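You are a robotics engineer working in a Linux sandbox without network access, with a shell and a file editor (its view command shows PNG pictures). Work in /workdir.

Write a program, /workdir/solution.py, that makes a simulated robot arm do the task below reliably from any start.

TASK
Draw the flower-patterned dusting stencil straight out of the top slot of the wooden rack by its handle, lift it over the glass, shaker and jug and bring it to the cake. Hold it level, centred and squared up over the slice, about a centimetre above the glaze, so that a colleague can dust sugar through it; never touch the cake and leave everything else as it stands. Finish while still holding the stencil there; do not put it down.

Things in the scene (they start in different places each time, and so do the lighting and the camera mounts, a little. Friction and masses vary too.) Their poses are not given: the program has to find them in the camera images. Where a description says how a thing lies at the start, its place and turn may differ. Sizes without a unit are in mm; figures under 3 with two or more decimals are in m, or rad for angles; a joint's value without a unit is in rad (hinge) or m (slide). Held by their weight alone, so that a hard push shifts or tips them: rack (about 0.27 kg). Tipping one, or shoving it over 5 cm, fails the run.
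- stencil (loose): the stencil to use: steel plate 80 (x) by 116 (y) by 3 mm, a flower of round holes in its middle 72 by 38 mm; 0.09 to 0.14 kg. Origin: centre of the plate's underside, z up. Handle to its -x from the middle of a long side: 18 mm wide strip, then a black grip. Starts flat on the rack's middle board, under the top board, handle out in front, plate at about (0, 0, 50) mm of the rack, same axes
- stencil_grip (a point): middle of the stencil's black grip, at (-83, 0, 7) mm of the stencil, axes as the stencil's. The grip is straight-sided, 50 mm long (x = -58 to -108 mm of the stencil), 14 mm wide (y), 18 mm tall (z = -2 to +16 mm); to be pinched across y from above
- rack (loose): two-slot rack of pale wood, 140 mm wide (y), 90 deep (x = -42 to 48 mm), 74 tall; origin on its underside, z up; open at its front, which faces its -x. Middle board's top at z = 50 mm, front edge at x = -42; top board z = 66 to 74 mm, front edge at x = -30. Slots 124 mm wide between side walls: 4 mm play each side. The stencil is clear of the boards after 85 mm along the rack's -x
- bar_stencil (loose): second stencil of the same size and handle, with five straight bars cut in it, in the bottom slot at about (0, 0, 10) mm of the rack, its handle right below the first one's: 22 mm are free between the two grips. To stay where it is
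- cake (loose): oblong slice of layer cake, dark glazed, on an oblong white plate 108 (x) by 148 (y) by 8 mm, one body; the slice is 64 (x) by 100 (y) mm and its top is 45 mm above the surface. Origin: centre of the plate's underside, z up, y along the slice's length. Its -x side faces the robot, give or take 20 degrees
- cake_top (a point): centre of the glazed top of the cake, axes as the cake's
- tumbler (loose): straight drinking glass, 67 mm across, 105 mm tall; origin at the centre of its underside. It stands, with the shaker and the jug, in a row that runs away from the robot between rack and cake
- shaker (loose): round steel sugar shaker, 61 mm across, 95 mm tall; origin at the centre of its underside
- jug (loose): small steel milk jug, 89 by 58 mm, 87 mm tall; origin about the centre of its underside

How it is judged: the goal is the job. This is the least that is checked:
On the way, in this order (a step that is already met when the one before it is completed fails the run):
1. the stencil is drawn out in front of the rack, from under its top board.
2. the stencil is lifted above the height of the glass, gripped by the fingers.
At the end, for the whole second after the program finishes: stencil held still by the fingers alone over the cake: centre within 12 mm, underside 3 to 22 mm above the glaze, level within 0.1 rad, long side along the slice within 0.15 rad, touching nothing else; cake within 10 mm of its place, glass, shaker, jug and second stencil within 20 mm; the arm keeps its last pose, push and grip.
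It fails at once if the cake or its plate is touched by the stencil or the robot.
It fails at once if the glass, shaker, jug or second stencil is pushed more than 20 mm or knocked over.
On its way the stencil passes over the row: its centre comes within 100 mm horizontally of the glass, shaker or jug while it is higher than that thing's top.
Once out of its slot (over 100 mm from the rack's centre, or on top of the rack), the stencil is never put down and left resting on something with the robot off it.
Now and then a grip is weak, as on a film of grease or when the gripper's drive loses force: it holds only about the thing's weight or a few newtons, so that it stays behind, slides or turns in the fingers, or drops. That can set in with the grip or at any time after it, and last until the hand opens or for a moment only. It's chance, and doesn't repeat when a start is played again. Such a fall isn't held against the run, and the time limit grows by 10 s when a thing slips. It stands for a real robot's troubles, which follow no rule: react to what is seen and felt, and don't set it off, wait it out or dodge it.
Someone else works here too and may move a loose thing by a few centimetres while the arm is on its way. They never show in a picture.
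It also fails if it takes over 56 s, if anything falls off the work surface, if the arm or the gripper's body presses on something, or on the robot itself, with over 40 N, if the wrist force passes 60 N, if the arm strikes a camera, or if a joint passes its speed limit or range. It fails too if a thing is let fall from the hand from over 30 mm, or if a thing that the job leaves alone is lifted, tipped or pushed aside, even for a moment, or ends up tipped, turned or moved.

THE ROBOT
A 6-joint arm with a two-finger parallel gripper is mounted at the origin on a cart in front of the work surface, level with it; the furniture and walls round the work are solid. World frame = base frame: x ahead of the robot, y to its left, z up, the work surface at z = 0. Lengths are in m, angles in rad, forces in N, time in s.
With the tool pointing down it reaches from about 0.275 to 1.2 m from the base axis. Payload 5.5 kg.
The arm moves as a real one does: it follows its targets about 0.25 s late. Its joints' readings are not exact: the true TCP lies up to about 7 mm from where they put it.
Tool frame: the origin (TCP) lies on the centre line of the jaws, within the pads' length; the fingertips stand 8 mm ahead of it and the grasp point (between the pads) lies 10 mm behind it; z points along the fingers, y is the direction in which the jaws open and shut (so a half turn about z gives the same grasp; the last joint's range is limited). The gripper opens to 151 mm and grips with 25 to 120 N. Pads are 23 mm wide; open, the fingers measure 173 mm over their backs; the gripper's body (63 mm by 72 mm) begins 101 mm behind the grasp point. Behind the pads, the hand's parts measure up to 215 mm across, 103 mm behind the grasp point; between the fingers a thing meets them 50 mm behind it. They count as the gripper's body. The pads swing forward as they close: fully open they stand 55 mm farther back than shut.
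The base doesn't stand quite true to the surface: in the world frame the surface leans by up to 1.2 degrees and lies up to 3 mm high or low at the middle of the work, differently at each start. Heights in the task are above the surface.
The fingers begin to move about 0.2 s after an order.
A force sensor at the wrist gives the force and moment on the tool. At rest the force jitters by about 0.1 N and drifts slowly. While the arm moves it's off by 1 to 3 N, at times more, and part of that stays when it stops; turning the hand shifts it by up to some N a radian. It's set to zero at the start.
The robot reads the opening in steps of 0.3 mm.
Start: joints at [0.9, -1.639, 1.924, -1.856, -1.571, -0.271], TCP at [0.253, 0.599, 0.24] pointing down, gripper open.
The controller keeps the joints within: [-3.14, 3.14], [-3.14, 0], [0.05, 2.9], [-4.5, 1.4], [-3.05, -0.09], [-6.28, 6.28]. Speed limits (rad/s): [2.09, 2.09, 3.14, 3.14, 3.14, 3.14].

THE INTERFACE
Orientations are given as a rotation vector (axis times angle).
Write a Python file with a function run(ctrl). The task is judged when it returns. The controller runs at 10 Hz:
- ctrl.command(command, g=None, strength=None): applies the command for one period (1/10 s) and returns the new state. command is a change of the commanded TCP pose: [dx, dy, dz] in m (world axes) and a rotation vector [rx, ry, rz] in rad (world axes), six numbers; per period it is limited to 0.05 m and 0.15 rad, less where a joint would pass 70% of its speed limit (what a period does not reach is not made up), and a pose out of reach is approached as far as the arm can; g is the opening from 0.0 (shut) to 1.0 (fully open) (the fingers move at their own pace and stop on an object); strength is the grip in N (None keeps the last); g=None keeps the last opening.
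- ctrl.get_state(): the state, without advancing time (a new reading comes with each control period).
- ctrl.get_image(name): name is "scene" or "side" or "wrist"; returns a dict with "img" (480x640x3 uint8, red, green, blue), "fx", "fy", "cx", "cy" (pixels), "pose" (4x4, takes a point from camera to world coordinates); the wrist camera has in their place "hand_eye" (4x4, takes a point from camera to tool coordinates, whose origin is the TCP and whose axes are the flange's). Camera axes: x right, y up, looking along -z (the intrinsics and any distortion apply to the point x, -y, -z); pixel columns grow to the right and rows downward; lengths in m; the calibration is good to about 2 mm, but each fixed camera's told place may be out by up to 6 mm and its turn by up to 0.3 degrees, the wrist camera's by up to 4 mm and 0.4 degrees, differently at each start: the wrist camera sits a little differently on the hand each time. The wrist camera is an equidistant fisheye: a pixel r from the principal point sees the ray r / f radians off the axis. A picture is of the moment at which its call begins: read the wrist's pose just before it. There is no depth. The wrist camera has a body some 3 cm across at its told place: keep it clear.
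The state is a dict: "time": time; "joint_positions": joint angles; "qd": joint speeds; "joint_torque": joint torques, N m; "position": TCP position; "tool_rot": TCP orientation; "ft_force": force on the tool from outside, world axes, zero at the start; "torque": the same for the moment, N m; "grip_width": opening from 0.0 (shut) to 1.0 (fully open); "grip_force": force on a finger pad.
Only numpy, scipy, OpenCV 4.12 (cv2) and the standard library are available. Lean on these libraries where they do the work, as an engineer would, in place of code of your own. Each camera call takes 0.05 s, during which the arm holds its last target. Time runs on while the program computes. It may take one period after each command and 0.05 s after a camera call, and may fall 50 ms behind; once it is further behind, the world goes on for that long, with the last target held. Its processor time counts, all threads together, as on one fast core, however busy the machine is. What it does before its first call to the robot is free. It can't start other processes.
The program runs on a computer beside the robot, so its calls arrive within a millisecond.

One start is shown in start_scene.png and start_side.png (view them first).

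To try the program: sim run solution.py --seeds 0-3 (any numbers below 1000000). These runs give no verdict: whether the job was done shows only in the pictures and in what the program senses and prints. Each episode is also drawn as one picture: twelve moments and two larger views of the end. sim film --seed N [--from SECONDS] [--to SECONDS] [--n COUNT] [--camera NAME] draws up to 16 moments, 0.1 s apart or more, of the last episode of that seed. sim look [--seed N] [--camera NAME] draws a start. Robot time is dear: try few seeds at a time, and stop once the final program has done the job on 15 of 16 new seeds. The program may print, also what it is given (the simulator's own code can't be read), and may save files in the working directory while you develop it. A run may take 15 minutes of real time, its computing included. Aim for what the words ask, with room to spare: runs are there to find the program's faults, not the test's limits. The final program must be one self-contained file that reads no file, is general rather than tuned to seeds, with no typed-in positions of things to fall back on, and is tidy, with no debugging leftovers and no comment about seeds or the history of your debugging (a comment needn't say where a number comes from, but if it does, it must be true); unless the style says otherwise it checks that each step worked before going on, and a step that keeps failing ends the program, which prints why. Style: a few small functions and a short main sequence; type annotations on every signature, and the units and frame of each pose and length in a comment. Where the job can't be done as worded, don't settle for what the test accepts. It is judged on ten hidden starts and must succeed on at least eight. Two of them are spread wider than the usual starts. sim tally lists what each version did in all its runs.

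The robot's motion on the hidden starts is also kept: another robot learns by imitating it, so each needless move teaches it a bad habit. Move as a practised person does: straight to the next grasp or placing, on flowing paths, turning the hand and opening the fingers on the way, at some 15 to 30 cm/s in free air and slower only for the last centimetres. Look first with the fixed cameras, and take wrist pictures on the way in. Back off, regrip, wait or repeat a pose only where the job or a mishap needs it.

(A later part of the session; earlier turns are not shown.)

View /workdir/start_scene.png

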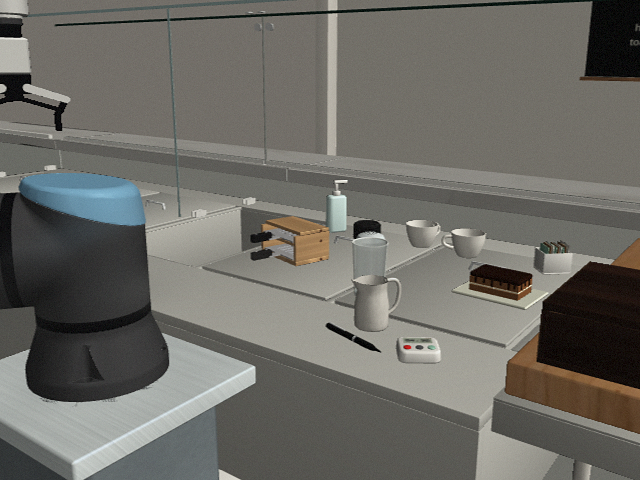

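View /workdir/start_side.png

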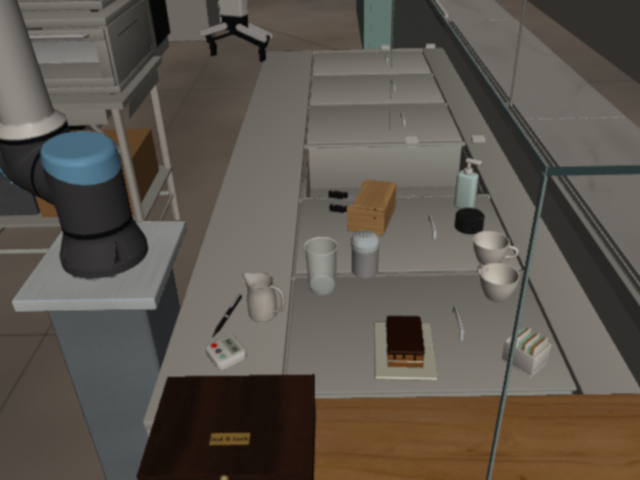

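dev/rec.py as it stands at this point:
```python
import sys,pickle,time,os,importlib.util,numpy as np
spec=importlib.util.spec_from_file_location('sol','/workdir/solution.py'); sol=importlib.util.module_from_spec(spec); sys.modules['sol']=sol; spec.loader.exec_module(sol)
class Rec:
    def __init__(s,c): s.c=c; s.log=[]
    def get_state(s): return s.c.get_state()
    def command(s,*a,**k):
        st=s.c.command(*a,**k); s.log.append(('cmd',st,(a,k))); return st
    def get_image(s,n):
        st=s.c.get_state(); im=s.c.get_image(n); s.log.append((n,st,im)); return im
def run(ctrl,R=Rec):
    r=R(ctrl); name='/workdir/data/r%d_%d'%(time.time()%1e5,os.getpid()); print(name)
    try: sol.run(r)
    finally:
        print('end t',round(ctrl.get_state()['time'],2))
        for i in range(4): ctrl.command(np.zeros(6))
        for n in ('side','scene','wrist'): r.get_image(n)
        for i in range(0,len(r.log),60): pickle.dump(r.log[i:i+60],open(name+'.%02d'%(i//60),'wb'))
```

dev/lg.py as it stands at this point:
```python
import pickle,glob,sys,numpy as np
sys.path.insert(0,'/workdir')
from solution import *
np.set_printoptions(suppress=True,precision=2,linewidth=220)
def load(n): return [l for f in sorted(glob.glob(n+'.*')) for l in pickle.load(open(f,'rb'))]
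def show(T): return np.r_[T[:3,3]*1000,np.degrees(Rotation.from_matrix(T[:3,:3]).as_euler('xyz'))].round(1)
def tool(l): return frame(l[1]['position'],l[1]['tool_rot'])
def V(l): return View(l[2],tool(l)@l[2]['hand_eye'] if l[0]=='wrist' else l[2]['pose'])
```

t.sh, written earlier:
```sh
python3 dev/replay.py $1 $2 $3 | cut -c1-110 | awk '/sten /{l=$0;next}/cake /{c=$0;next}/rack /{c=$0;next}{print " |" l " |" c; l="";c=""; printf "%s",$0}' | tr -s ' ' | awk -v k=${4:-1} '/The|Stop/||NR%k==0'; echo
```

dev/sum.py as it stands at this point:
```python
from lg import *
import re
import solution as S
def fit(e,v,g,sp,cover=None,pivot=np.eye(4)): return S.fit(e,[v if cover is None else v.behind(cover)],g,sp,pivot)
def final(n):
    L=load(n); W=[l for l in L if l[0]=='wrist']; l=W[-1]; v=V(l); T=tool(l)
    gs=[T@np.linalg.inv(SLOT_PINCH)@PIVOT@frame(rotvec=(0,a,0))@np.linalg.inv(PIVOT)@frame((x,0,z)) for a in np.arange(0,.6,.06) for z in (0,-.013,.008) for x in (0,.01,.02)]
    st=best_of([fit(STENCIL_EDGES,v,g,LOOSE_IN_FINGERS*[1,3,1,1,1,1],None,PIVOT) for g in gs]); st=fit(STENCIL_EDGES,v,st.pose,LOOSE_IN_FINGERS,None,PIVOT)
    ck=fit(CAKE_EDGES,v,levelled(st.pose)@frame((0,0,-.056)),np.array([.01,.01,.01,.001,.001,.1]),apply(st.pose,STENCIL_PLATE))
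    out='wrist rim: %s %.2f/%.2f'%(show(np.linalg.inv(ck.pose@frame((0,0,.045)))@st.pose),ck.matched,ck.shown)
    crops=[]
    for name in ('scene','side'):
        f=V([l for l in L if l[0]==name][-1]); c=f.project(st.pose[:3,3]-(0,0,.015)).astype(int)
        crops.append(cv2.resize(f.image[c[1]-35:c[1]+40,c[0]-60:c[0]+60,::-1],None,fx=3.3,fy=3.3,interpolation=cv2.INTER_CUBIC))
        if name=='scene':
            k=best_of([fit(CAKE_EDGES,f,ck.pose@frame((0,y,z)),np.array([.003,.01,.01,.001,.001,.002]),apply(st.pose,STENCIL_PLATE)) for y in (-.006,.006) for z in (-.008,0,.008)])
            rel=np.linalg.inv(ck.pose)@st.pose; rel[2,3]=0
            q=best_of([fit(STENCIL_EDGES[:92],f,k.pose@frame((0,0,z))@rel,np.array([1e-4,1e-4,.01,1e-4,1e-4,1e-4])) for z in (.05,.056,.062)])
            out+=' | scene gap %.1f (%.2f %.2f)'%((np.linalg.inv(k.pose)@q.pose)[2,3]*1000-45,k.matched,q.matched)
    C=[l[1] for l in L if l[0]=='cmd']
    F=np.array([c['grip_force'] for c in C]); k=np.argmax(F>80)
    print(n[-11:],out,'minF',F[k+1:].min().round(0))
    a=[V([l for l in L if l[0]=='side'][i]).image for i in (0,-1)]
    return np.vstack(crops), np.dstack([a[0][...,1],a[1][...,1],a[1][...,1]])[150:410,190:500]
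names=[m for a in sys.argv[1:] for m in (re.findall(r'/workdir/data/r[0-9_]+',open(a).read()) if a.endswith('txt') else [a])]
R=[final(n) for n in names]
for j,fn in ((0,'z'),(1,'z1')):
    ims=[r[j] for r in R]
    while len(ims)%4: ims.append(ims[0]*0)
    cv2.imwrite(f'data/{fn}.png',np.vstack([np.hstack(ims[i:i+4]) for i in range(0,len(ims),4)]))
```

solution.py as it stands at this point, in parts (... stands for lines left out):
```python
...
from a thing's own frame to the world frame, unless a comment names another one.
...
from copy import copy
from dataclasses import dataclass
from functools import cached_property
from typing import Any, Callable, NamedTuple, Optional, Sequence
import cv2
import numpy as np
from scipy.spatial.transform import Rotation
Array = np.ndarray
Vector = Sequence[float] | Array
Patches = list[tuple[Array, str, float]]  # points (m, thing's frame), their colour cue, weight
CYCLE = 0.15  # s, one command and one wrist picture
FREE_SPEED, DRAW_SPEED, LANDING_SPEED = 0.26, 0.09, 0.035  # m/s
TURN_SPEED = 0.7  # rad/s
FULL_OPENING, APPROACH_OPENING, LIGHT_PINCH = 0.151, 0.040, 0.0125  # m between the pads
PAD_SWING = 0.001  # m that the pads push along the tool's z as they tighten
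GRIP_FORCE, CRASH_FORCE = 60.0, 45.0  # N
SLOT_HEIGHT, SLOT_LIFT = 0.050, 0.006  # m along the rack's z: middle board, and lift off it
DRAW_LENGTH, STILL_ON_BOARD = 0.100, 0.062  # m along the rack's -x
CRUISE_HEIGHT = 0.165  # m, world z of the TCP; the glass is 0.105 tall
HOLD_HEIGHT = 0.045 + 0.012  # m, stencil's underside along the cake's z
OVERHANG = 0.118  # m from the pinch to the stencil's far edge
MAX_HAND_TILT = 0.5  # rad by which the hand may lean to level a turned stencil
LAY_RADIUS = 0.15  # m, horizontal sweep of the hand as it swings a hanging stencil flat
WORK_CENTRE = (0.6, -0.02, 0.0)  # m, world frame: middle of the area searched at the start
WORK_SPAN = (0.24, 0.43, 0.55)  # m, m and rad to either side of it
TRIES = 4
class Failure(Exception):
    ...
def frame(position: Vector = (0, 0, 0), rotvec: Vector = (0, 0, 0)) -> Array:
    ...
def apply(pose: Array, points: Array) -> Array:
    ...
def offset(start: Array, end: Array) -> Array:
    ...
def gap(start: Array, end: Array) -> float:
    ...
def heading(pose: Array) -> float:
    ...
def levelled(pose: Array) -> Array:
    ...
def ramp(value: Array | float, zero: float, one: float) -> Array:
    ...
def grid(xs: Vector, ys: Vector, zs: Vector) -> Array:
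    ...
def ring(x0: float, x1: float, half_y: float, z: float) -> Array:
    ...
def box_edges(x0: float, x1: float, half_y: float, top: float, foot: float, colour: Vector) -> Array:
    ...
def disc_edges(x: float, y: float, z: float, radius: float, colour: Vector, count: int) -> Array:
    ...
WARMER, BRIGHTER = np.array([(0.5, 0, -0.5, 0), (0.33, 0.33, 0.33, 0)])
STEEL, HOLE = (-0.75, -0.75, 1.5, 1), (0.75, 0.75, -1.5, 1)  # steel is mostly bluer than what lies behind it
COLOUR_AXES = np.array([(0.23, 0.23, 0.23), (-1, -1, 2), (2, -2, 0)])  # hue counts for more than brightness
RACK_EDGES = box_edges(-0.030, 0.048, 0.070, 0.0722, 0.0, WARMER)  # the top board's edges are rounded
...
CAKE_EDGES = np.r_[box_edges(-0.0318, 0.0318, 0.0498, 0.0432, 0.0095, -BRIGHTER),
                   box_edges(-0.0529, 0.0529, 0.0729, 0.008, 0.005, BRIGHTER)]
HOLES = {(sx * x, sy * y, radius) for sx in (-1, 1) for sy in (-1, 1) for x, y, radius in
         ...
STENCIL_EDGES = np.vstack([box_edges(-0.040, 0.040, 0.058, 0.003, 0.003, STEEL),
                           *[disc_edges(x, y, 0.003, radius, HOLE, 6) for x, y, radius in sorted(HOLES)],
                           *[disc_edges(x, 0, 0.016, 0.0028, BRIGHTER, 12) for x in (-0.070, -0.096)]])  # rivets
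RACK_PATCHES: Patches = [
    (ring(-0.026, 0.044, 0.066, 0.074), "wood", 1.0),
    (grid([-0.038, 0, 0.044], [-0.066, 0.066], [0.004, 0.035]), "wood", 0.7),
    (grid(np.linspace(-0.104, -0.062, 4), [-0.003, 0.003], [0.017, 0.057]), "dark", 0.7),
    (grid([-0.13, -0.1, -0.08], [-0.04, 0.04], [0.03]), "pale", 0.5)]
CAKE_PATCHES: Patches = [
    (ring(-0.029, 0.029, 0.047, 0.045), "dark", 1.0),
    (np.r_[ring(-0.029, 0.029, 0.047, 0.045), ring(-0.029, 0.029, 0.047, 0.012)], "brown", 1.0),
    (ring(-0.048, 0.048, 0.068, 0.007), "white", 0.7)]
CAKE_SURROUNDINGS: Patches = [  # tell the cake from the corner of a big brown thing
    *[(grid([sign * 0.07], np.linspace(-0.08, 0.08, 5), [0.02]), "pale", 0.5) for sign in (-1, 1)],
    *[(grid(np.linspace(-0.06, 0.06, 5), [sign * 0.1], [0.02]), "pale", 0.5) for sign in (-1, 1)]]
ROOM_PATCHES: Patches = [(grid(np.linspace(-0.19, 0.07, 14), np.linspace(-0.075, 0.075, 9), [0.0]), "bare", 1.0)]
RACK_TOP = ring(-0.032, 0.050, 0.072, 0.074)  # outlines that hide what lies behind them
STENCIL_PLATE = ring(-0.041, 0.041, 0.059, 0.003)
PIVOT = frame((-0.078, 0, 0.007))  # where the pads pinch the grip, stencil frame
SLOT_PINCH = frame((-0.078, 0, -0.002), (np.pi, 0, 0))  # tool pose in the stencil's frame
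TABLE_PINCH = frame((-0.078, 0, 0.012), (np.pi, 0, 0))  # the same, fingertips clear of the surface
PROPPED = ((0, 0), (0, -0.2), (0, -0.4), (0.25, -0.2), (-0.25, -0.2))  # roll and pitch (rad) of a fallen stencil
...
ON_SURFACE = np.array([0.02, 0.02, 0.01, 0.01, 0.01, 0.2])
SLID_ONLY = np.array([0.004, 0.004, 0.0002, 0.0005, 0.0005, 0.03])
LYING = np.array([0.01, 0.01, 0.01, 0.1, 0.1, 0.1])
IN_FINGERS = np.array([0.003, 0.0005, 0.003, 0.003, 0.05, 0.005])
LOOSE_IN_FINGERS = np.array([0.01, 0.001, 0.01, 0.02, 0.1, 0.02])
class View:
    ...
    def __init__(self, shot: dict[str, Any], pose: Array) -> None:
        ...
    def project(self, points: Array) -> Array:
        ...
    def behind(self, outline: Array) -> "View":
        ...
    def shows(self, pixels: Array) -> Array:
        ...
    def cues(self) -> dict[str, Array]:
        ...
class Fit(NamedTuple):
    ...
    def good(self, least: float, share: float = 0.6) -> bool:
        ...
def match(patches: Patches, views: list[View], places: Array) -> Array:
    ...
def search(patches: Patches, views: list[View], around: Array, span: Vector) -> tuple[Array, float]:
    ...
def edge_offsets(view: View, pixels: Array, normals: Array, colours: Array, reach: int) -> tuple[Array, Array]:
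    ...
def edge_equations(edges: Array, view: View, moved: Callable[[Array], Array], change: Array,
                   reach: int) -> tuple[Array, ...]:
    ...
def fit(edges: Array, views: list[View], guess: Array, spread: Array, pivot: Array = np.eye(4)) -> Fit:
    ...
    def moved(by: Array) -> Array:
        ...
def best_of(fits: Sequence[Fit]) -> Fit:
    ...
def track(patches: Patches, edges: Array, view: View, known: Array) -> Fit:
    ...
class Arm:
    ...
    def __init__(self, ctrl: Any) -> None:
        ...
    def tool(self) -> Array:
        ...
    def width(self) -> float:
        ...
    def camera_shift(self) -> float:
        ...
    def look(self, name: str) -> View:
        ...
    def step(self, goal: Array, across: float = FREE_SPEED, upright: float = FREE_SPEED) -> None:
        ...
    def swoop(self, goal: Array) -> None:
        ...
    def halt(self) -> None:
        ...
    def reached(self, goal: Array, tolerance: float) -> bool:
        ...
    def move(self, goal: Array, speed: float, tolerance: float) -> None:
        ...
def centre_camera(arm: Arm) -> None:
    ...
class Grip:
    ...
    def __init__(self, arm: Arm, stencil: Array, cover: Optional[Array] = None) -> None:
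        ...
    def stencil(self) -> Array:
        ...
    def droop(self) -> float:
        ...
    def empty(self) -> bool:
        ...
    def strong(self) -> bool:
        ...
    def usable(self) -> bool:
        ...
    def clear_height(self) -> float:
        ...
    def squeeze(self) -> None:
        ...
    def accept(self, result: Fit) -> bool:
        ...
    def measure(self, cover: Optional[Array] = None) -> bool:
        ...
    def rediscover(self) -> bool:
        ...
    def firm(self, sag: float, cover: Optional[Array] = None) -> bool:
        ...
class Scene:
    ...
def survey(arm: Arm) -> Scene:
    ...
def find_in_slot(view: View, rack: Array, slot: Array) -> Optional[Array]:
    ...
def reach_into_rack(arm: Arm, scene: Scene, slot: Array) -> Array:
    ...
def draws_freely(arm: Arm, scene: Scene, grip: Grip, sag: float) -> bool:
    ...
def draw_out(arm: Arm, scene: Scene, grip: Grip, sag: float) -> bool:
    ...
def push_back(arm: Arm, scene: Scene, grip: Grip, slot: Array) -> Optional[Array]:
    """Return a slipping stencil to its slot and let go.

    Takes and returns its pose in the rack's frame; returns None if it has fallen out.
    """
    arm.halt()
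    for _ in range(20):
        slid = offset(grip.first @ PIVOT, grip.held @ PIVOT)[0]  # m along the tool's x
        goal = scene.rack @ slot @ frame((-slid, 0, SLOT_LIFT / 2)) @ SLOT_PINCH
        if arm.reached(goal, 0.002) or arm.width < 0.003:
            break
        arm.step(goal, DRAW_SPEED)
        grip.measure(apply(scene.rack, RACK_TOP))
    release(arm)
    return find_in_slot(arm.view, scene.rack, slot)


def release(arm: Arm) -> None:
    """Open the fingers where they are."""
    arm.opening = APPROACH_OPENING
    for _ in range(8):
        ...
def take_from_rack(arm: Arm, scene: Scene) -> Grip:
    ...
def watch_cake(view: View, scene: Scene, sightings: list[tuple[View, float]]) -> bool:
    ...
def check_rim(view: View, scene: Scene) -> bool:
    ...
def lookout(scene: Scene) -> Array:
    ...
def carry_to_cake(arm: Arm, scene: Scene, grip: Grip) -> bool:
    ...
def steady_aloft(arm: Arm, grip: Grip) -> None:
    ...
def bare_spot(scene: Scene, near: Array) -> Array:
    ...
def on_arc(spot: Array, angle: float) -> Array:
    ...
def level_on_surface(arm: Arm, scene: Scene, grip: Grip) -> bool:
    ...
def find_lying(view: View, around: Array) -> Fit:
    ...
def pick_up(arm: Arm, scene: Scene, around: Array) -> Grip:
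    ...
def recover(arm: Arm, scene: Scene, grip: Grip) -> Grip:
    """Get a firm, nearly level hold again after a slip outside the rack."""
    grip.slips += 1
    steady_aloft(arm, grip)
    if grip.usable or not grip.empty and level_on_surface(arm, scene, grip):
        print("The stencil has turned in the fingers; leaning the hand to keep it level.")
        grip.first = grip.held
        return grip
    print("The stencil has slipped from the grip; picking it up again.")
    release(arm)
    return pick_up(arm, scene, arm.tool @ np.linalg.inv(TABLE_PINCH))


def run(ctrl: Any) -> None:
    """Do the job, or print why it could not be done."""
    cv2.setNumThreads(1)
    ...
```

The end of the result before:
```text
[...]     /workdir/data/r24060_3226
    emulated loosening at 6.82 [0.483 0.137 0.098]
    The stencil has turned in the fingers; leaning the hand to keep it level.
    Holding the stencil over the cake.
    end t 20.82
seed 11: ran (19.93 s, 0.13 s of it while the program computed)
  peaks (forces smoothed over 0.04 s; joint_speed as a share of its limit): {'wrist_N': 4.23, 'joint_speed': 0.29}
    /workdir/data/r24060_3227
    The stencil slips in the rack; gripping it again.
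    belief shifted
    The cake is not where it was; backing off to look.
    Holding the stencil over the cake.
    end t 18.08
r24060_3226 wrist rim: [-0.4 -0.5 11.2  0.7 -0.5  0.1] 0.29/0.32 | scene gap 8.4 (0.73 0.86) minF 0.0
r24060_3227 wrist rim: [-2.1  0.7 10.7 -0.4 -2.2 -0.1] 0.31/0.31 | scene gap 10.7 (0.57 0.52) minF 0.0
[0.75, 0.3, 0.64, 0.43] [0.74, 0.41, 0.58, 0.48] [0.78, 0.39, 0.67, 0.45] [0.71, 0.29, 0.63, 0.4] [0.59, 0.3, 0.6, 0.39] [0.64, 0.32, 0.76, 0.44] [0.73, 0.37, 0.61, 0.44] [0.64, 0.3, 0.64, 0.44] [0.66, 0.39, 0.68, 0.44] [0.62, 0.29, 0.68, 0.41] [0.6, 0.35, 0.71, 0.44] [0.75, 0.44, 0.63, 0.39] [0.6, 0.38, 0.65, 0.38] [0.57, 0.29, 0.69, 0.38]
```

```bash
cd /workdir; python3 - <<'E'
s=open('solution.py').read()
a='''    release(arm)
    return find_in_slot(arm.view, scene.rack, slot)
'''
assert a in s
s=s.replace(a,'''    release(arm)
    for _ in range(3):  # it may still be rocking
        seen = find_in_slot(arm.view, scene.rack, slot)
        if seen is not None:
            return seen
        arm.step(arm.target)
    return None
''')
open('solution.py','w').write(s)
s=open('dev/sum.py').read()
s=s.replace("    print(n[-11:],out,","""    k0=next(i for i,w in enumerate(W) if w[1]['grip_force']>5); R0=track(RACK_PATCHES,RACK_EDGES,V(W[k0-1]),tool(W[k0-1])@np.linalg.inv(SLOT_PINCH)@frame((0,0,-.05))).pose
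    up=[w for w in W[k0:] if .125<tool(w)[2,3]][0]; r1=fit(RACK_EDGES,V(up),R0,SLID_ONLY)
    out+=' | rack moved %.1f (%.2f)'%(gap(r1.pose,R0)*1000,r1.matched)
    print(n[-11:],out,""").replace("F>80","F>50")
open('dev/sum.py','w').write(s)
E
rm -f data/r22* data/r23*; md5sum solution.py; sim run dev/rec.py --seeds 100-107 > data/a.txt; grep -v -e drawn -e printed data/a.txt; python3 dev/sum.py data/a.txt
```

View /workdir/data/z1.png

```text
7213d0420ac7465db8406aa6803d4bed  solution.py
seed 100: ran (11.78 s, 0.08 s of it while the program computed)
  peaks (forces smoothed over 0.04 s; joint_speed as a share of its limit): {'wrist_N': 4.02, 'joint_speed': 0.43}
    /workdir/data/r24190_3303
    Holding the stencil over the cake.
    end t 9.93
seed 101: ran (15.54 s, 0.09 s of it while the program computed)
  peaks (forces smoothed over 0.04 s; joint_speed as a share of its limit): {'wrist_N': 4.46, 'joint_speed': 0.34}
    /workdir/data/r24190_3304
    The stencil slips in the rack; gripping it again.
    Holding the stencil over the cake.
    end t 13.69
seed 102: ran (12.1 s, 0.1 s of it while the program computed)
  peaks (forces smoothed over 0.04 s; joint_speed as a share of its limit): {'wrist_N': 2.75, 'joint_speed': 0.37}
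    /workdir/data/r24190_3307
    Holding the stencil over the cake.
    end t 10.25
seed 103: ran (13.48 s, 0.13 s of it while the program computed)
  peaks (forces smoothed over 0.04 s; joint_speed as a share of its limit): {'wrist_N': 4.06, 'joint_speed': 0.32}
    /workdir/data/r24190_3308
    Holding the stencil over the cake.
    end t 11.63
seed 104: ran (11.81 s, 0.11 s of it while the program computed)
  peaks (forces smoothed over 0.04 s; joint_speed as a share of its limit): {'wrist_N': 4.71, 'joint_speed': 0.35}
    /workdir/data/r24247_3340
    Holding the stencil over the cake.
    end t 9.96
seed 105: ran (12.0 s, 0.15 s of it while the program computed)
  peaks (forces smoothed over 0.04 s; joint_speed as a share of its limit): {'wrist_N': 3.41, 'joint_speed': 0.26}
    /workdir/data/r24258_3348
    Holding the stencil over the cake.
    end t 10.15
seed 106: ran (14.52 s, 0.12 s of it while the program computed)
  peaks (forces smoothed over 0.04 s; joint_speed as a share of its limit): {'wrist_N': 2.69, 'joint_speed': 0.38}
    /workdir/data/r24268_3356
    The stencil slips in the rack; gripping it again.
    Holding the stencil over the cake.
    end t 12.68
seed 107: ran (12.38 s, 0.08 s of it while the program computed)
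  peaks (forces smoothed over 0.04 s; joint_speed as a share of its limit): {'wrist_N': 2.55, 'joint_speed': 0.26}
    /workdir/data/r24276_3364
    Holding the stencil over the cake.
    end t 10.53
8 run
r24190_3303 wrist rim: [ 0.3  2.  13.  -1.   0.1 -0.1] 0.23/0.23 | scene gap 10.8 (0.81 0.75) | rack moved 1.6 (0.46) minF 60.0
r24190_3304 wrist rim: [-1.   0.3  9.9  0.2 -1.5  0. ] 0.32/0.33 | scene gap 10.6 (0.74 0.91) | rack moved 0.3 (0.47) minF 0.0
r24190_3307 wrist rim: [-1.1 -0.  10.8  0.3 -1.1 -0. ] 0.30/0.30 | scene gap 11.0 (0.66 0.75) | rack moved 0.6 (0.47) minF 61.0
r24190_3308 wrist rim: [-0.9  0.5 11.  -0.1 -1.1 -0.1] 0.31/0.31 | scene gap 10.0 (0.67 0.51) | rack moved 0.4 (0.47) minF 60.0
r24247_3340 wrist rim: [-0.  -0.6 12.4  0.5  0.  -0.1] 0.42/0.42 | scene gap 11.0 (0.82 0.75) | rack moved 1.1 (0.47) minF 60.0
r24258_3348 wrist rim: [ 0.1  0.9 11.2 -0.6  0.2 -0.2] 0.31/0.31 | scene gap 10.8 (0.63 0.72) | rack moved 0.4 (0.46) minF 61.0
r24268_3356 wrist rim: [ 0.2 -1.1 10.7  1.1  0.1  0.1] 0.31/0.31 | scene gap 11.2 (0.51 0.63) | rack moved 0.3 (0.47) minF 0.0
r24276_3364 wrist rim: [ 0.4  0.6 11.2 -0.2  0.4 -0. ] 0.30/0.30 | scene gap 9.4 (0.76 0.83) | rack moved 0.9 (0.43) minF 61.0
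```

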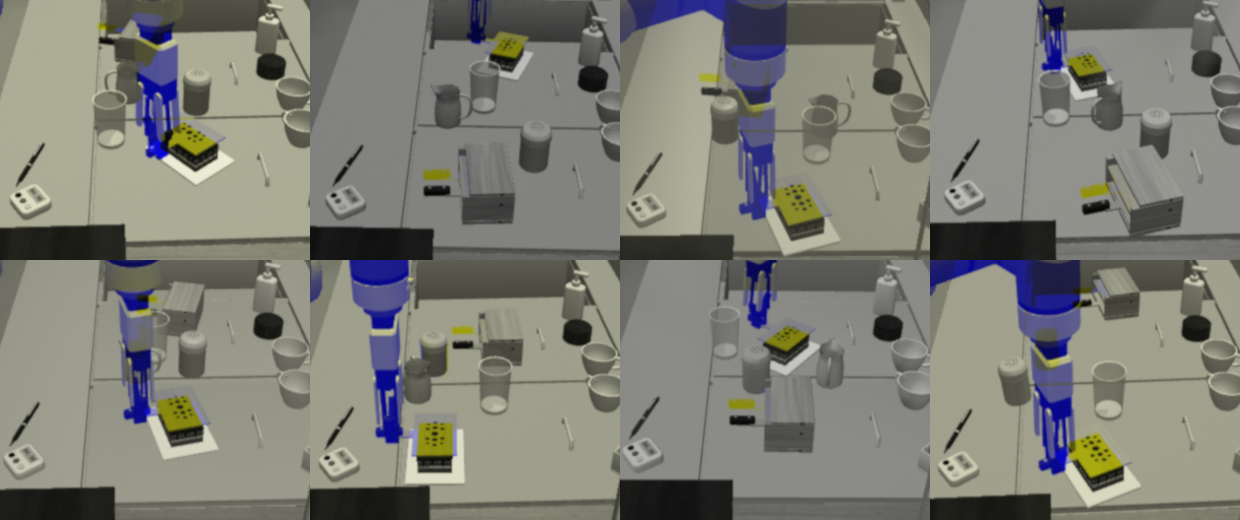

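```bash
cd /workdir; sh dev/t.sh data/r24258_3348 4.4 8 1 | cut -d'|' -f1,2; python3 - <<'E'
import sys; sys.path.insert(0,'dev')
from lg import *
L=load('data/r24258_3348'); W=[l for l in L if l[0]=='wrist']; ims=[]
for t in (3.3,4.4,5.5,5.9,6.2,6.5):
    ims.append(min(W,key=lambda l:abs(l[1]['time']-t))[2]['img'][...,::-1])
for n,(y,x) in (('side',(190,280)),('scene',(190,280))):
    a=[l for l in L if l[0]==n]; a=np.dstack([a[0][2]['img'][...,1],a[-1][2]['img'][...,1],a[-1][2]['img'][...,1]])
    ims.append(cv2.resize(a[y:y+120,x:x+160],None,fx=4,fy=4))
ims.append(ims[0]*0)
cv2.imwrite('data/z.png',np.vstack([np.hstack(ims[i:i+3]) for i in (0,3,6)]))
E
```

View /workdir/data/z.png

```text
 | 
4.55 [577.3 54.7 55.7 -0.1 0.1 -0.1] 39.9 0 [ 0.37 -0.57 -0.23] | 
4.7 [577.3 54.7 55.7 -0.1 0.1 -0.1] 33.5 0 [ 0.26 -0.43 -0.32] | 
4.85 [577.3 54.7 56.1 -0.1 0.1 -0.1] 10.9 56 [-0.58 -0.04 3.1 ] | sten [655.7 54.5 59.6 -0.1 -0.9 0.3] 0.3 0.28 
5.0 [577.2 54.8 56.5 -0.1 0.1 -0.1] 10.6 61 [ 0.41 -0.48 -1.66] | sten [655.6 54.5 59.6 -0.1 -0.9 0.3] 0.31 0.29 
5.15 [577.1 54.8 58.6 -0.1 0.1 -0.1] 10.6 61 [ 0.62 0.32 -0.78] | sten [655.4 54.4 61. -0.1 -0.7 0.3] 0.32 0.29 
5.3 [577.2 54.8 60.3 -0.1 0.1 -0.1] 10.6 61 [ 0.03 -0.55 -0.99] | sten [655.4 54.4 62.6 -0.1 -0.6 0.3] 0.32 0.29 
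5.45 [576.8 54.7 61.1 -0.1 0.1 -0.1] 10.6 61 [ 0.52 -0.54 -1.14] | sten [655. 54.3 63.3 -0.1 -0.5 0.3] 0.32 0.29 
5.6 [571. 54.6 61.4 -0.1 0.1 0.1] 10.6 61 [ 0.96 -0.13 -1.39] | sten [649.1 54.5 63.2 -0.1 -0.3 0.5] 0.33 0.31 
5.75 [560.5 54.5 61.5 -0.1 0.1 0.3] 10.6 61 [ 0.98 -0.15 -0.75] | sten [638.6 54.5 63.1 -0.1 -0.2 0.7] 0.38 0.35 
5.9 [548.1 54.3 61.6 -0.1 0.1 0.4] 10.6 61 [ 1.26 -0.4 -1.18] | sten [626.3 54.4 63.1 -0.1 0.1 0.8] 0.5 0.48 
6.05 [534.9 54. 61.6 -0.1 0.1 0.4] 10.6 61 [ 0.31 0.44 -0.71] | sten [613.1 54.2 63.1 -0.1 0.2 0.8] 0.7 0.66 
6.2 [521.6 53.8 61.6 -0.1 0.1 0.4] 10.6 61 [-0.16 -0.18 -1.34] | sten [599.7 54. 63.1 -0.1 0.1 0.8] 0.81 0.74 
6.35 [508.1 53.6 61.6 -0.1 0.1 0.4] 10.6 61 [ 0.92 -0.37 -1.48] | sten [586.3 53.8 63.2 -0.1 0.1 0.8] 0.84 0.77 
6.5 [495.6 53.4 62.1 -0.1 0.1 0.4] 10.6 61 [-0.64 -0.91 -2.17] | sten [573.8 53.6 63.7 -0.2 0.1 0.8] 1.0 0.94 
6.65 [489. 53.4 69.8 -0.1 0.1 0.4] 10.6 61 [-0.93 -0.91 -2.18] | sten [567.1 53.7 71.3 -0.2 0.2 0.9] 1.0 0.89 
6.8 [487. 53.2 88.9 -0.1 0.1 0.4] 10.6 61 [ 0.85 0.81 -0.77] | sten [565.2 53.5 90.5 -0.2 0.2 0.8] 1.0 0.85 
6.95 [486.4 52.8 111.4 -0.1 0.1 0.4] 10.6 61 [ 1.41 0.02 -0.7 ] | sten [564.8 53. 113.4 -0.2 -0.1 0.8] 1.0 0.91 
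7.1 [485. 46.7 130.9 -0.1 0. 0.2] 10.6 61 [-0.19 0.39 -0.44] | sten [563.2 46.6 132.5 -0.2 0.1 0.6] 1.0 0.96 
7.25 [482.1 32. 146. 0. 0. -0.2] 10.6 61 [ 0.49 -0.85 -1.54] | sten [560.3 31.4 147.7 -0.1 -0. 0.2] 1.0 0.92 
7.4 [479.2 16.9 160.9 0.1 0. -0.6] 10.6 61 [ 0.79 0.4 -1.1 ] | sten [557.5 15.8 163. -0. -0.1 -0.1] 1.0 0.95 
7.55 [476.1 -2.1 174.2 0.2 0.1 -0.9] 10.6 61 [ 0.41 1.98 -0.16] | sten [554.3 -3.6 176. 0. 0.1 -0.5] 1.0 0.93 
7.7 [471.9 -29.5 181. 0.2 0.2 -1.2] 10.6 61 [ 0.89 0.25 -1.7 ] | sten [550.1 -31.4 182.3 0. 0.3 -0.8] 1.0 0.91 
7.85 [466.9 -63.4 183.4 0.2 0.3 -1.4] 10.6 61 [ 1.51 1.44 -2.03] | sten [545. -65.5 184.7 0.1 0.3 -1. ] 1.0 0.93 
Holding the stencil over the cake.
```

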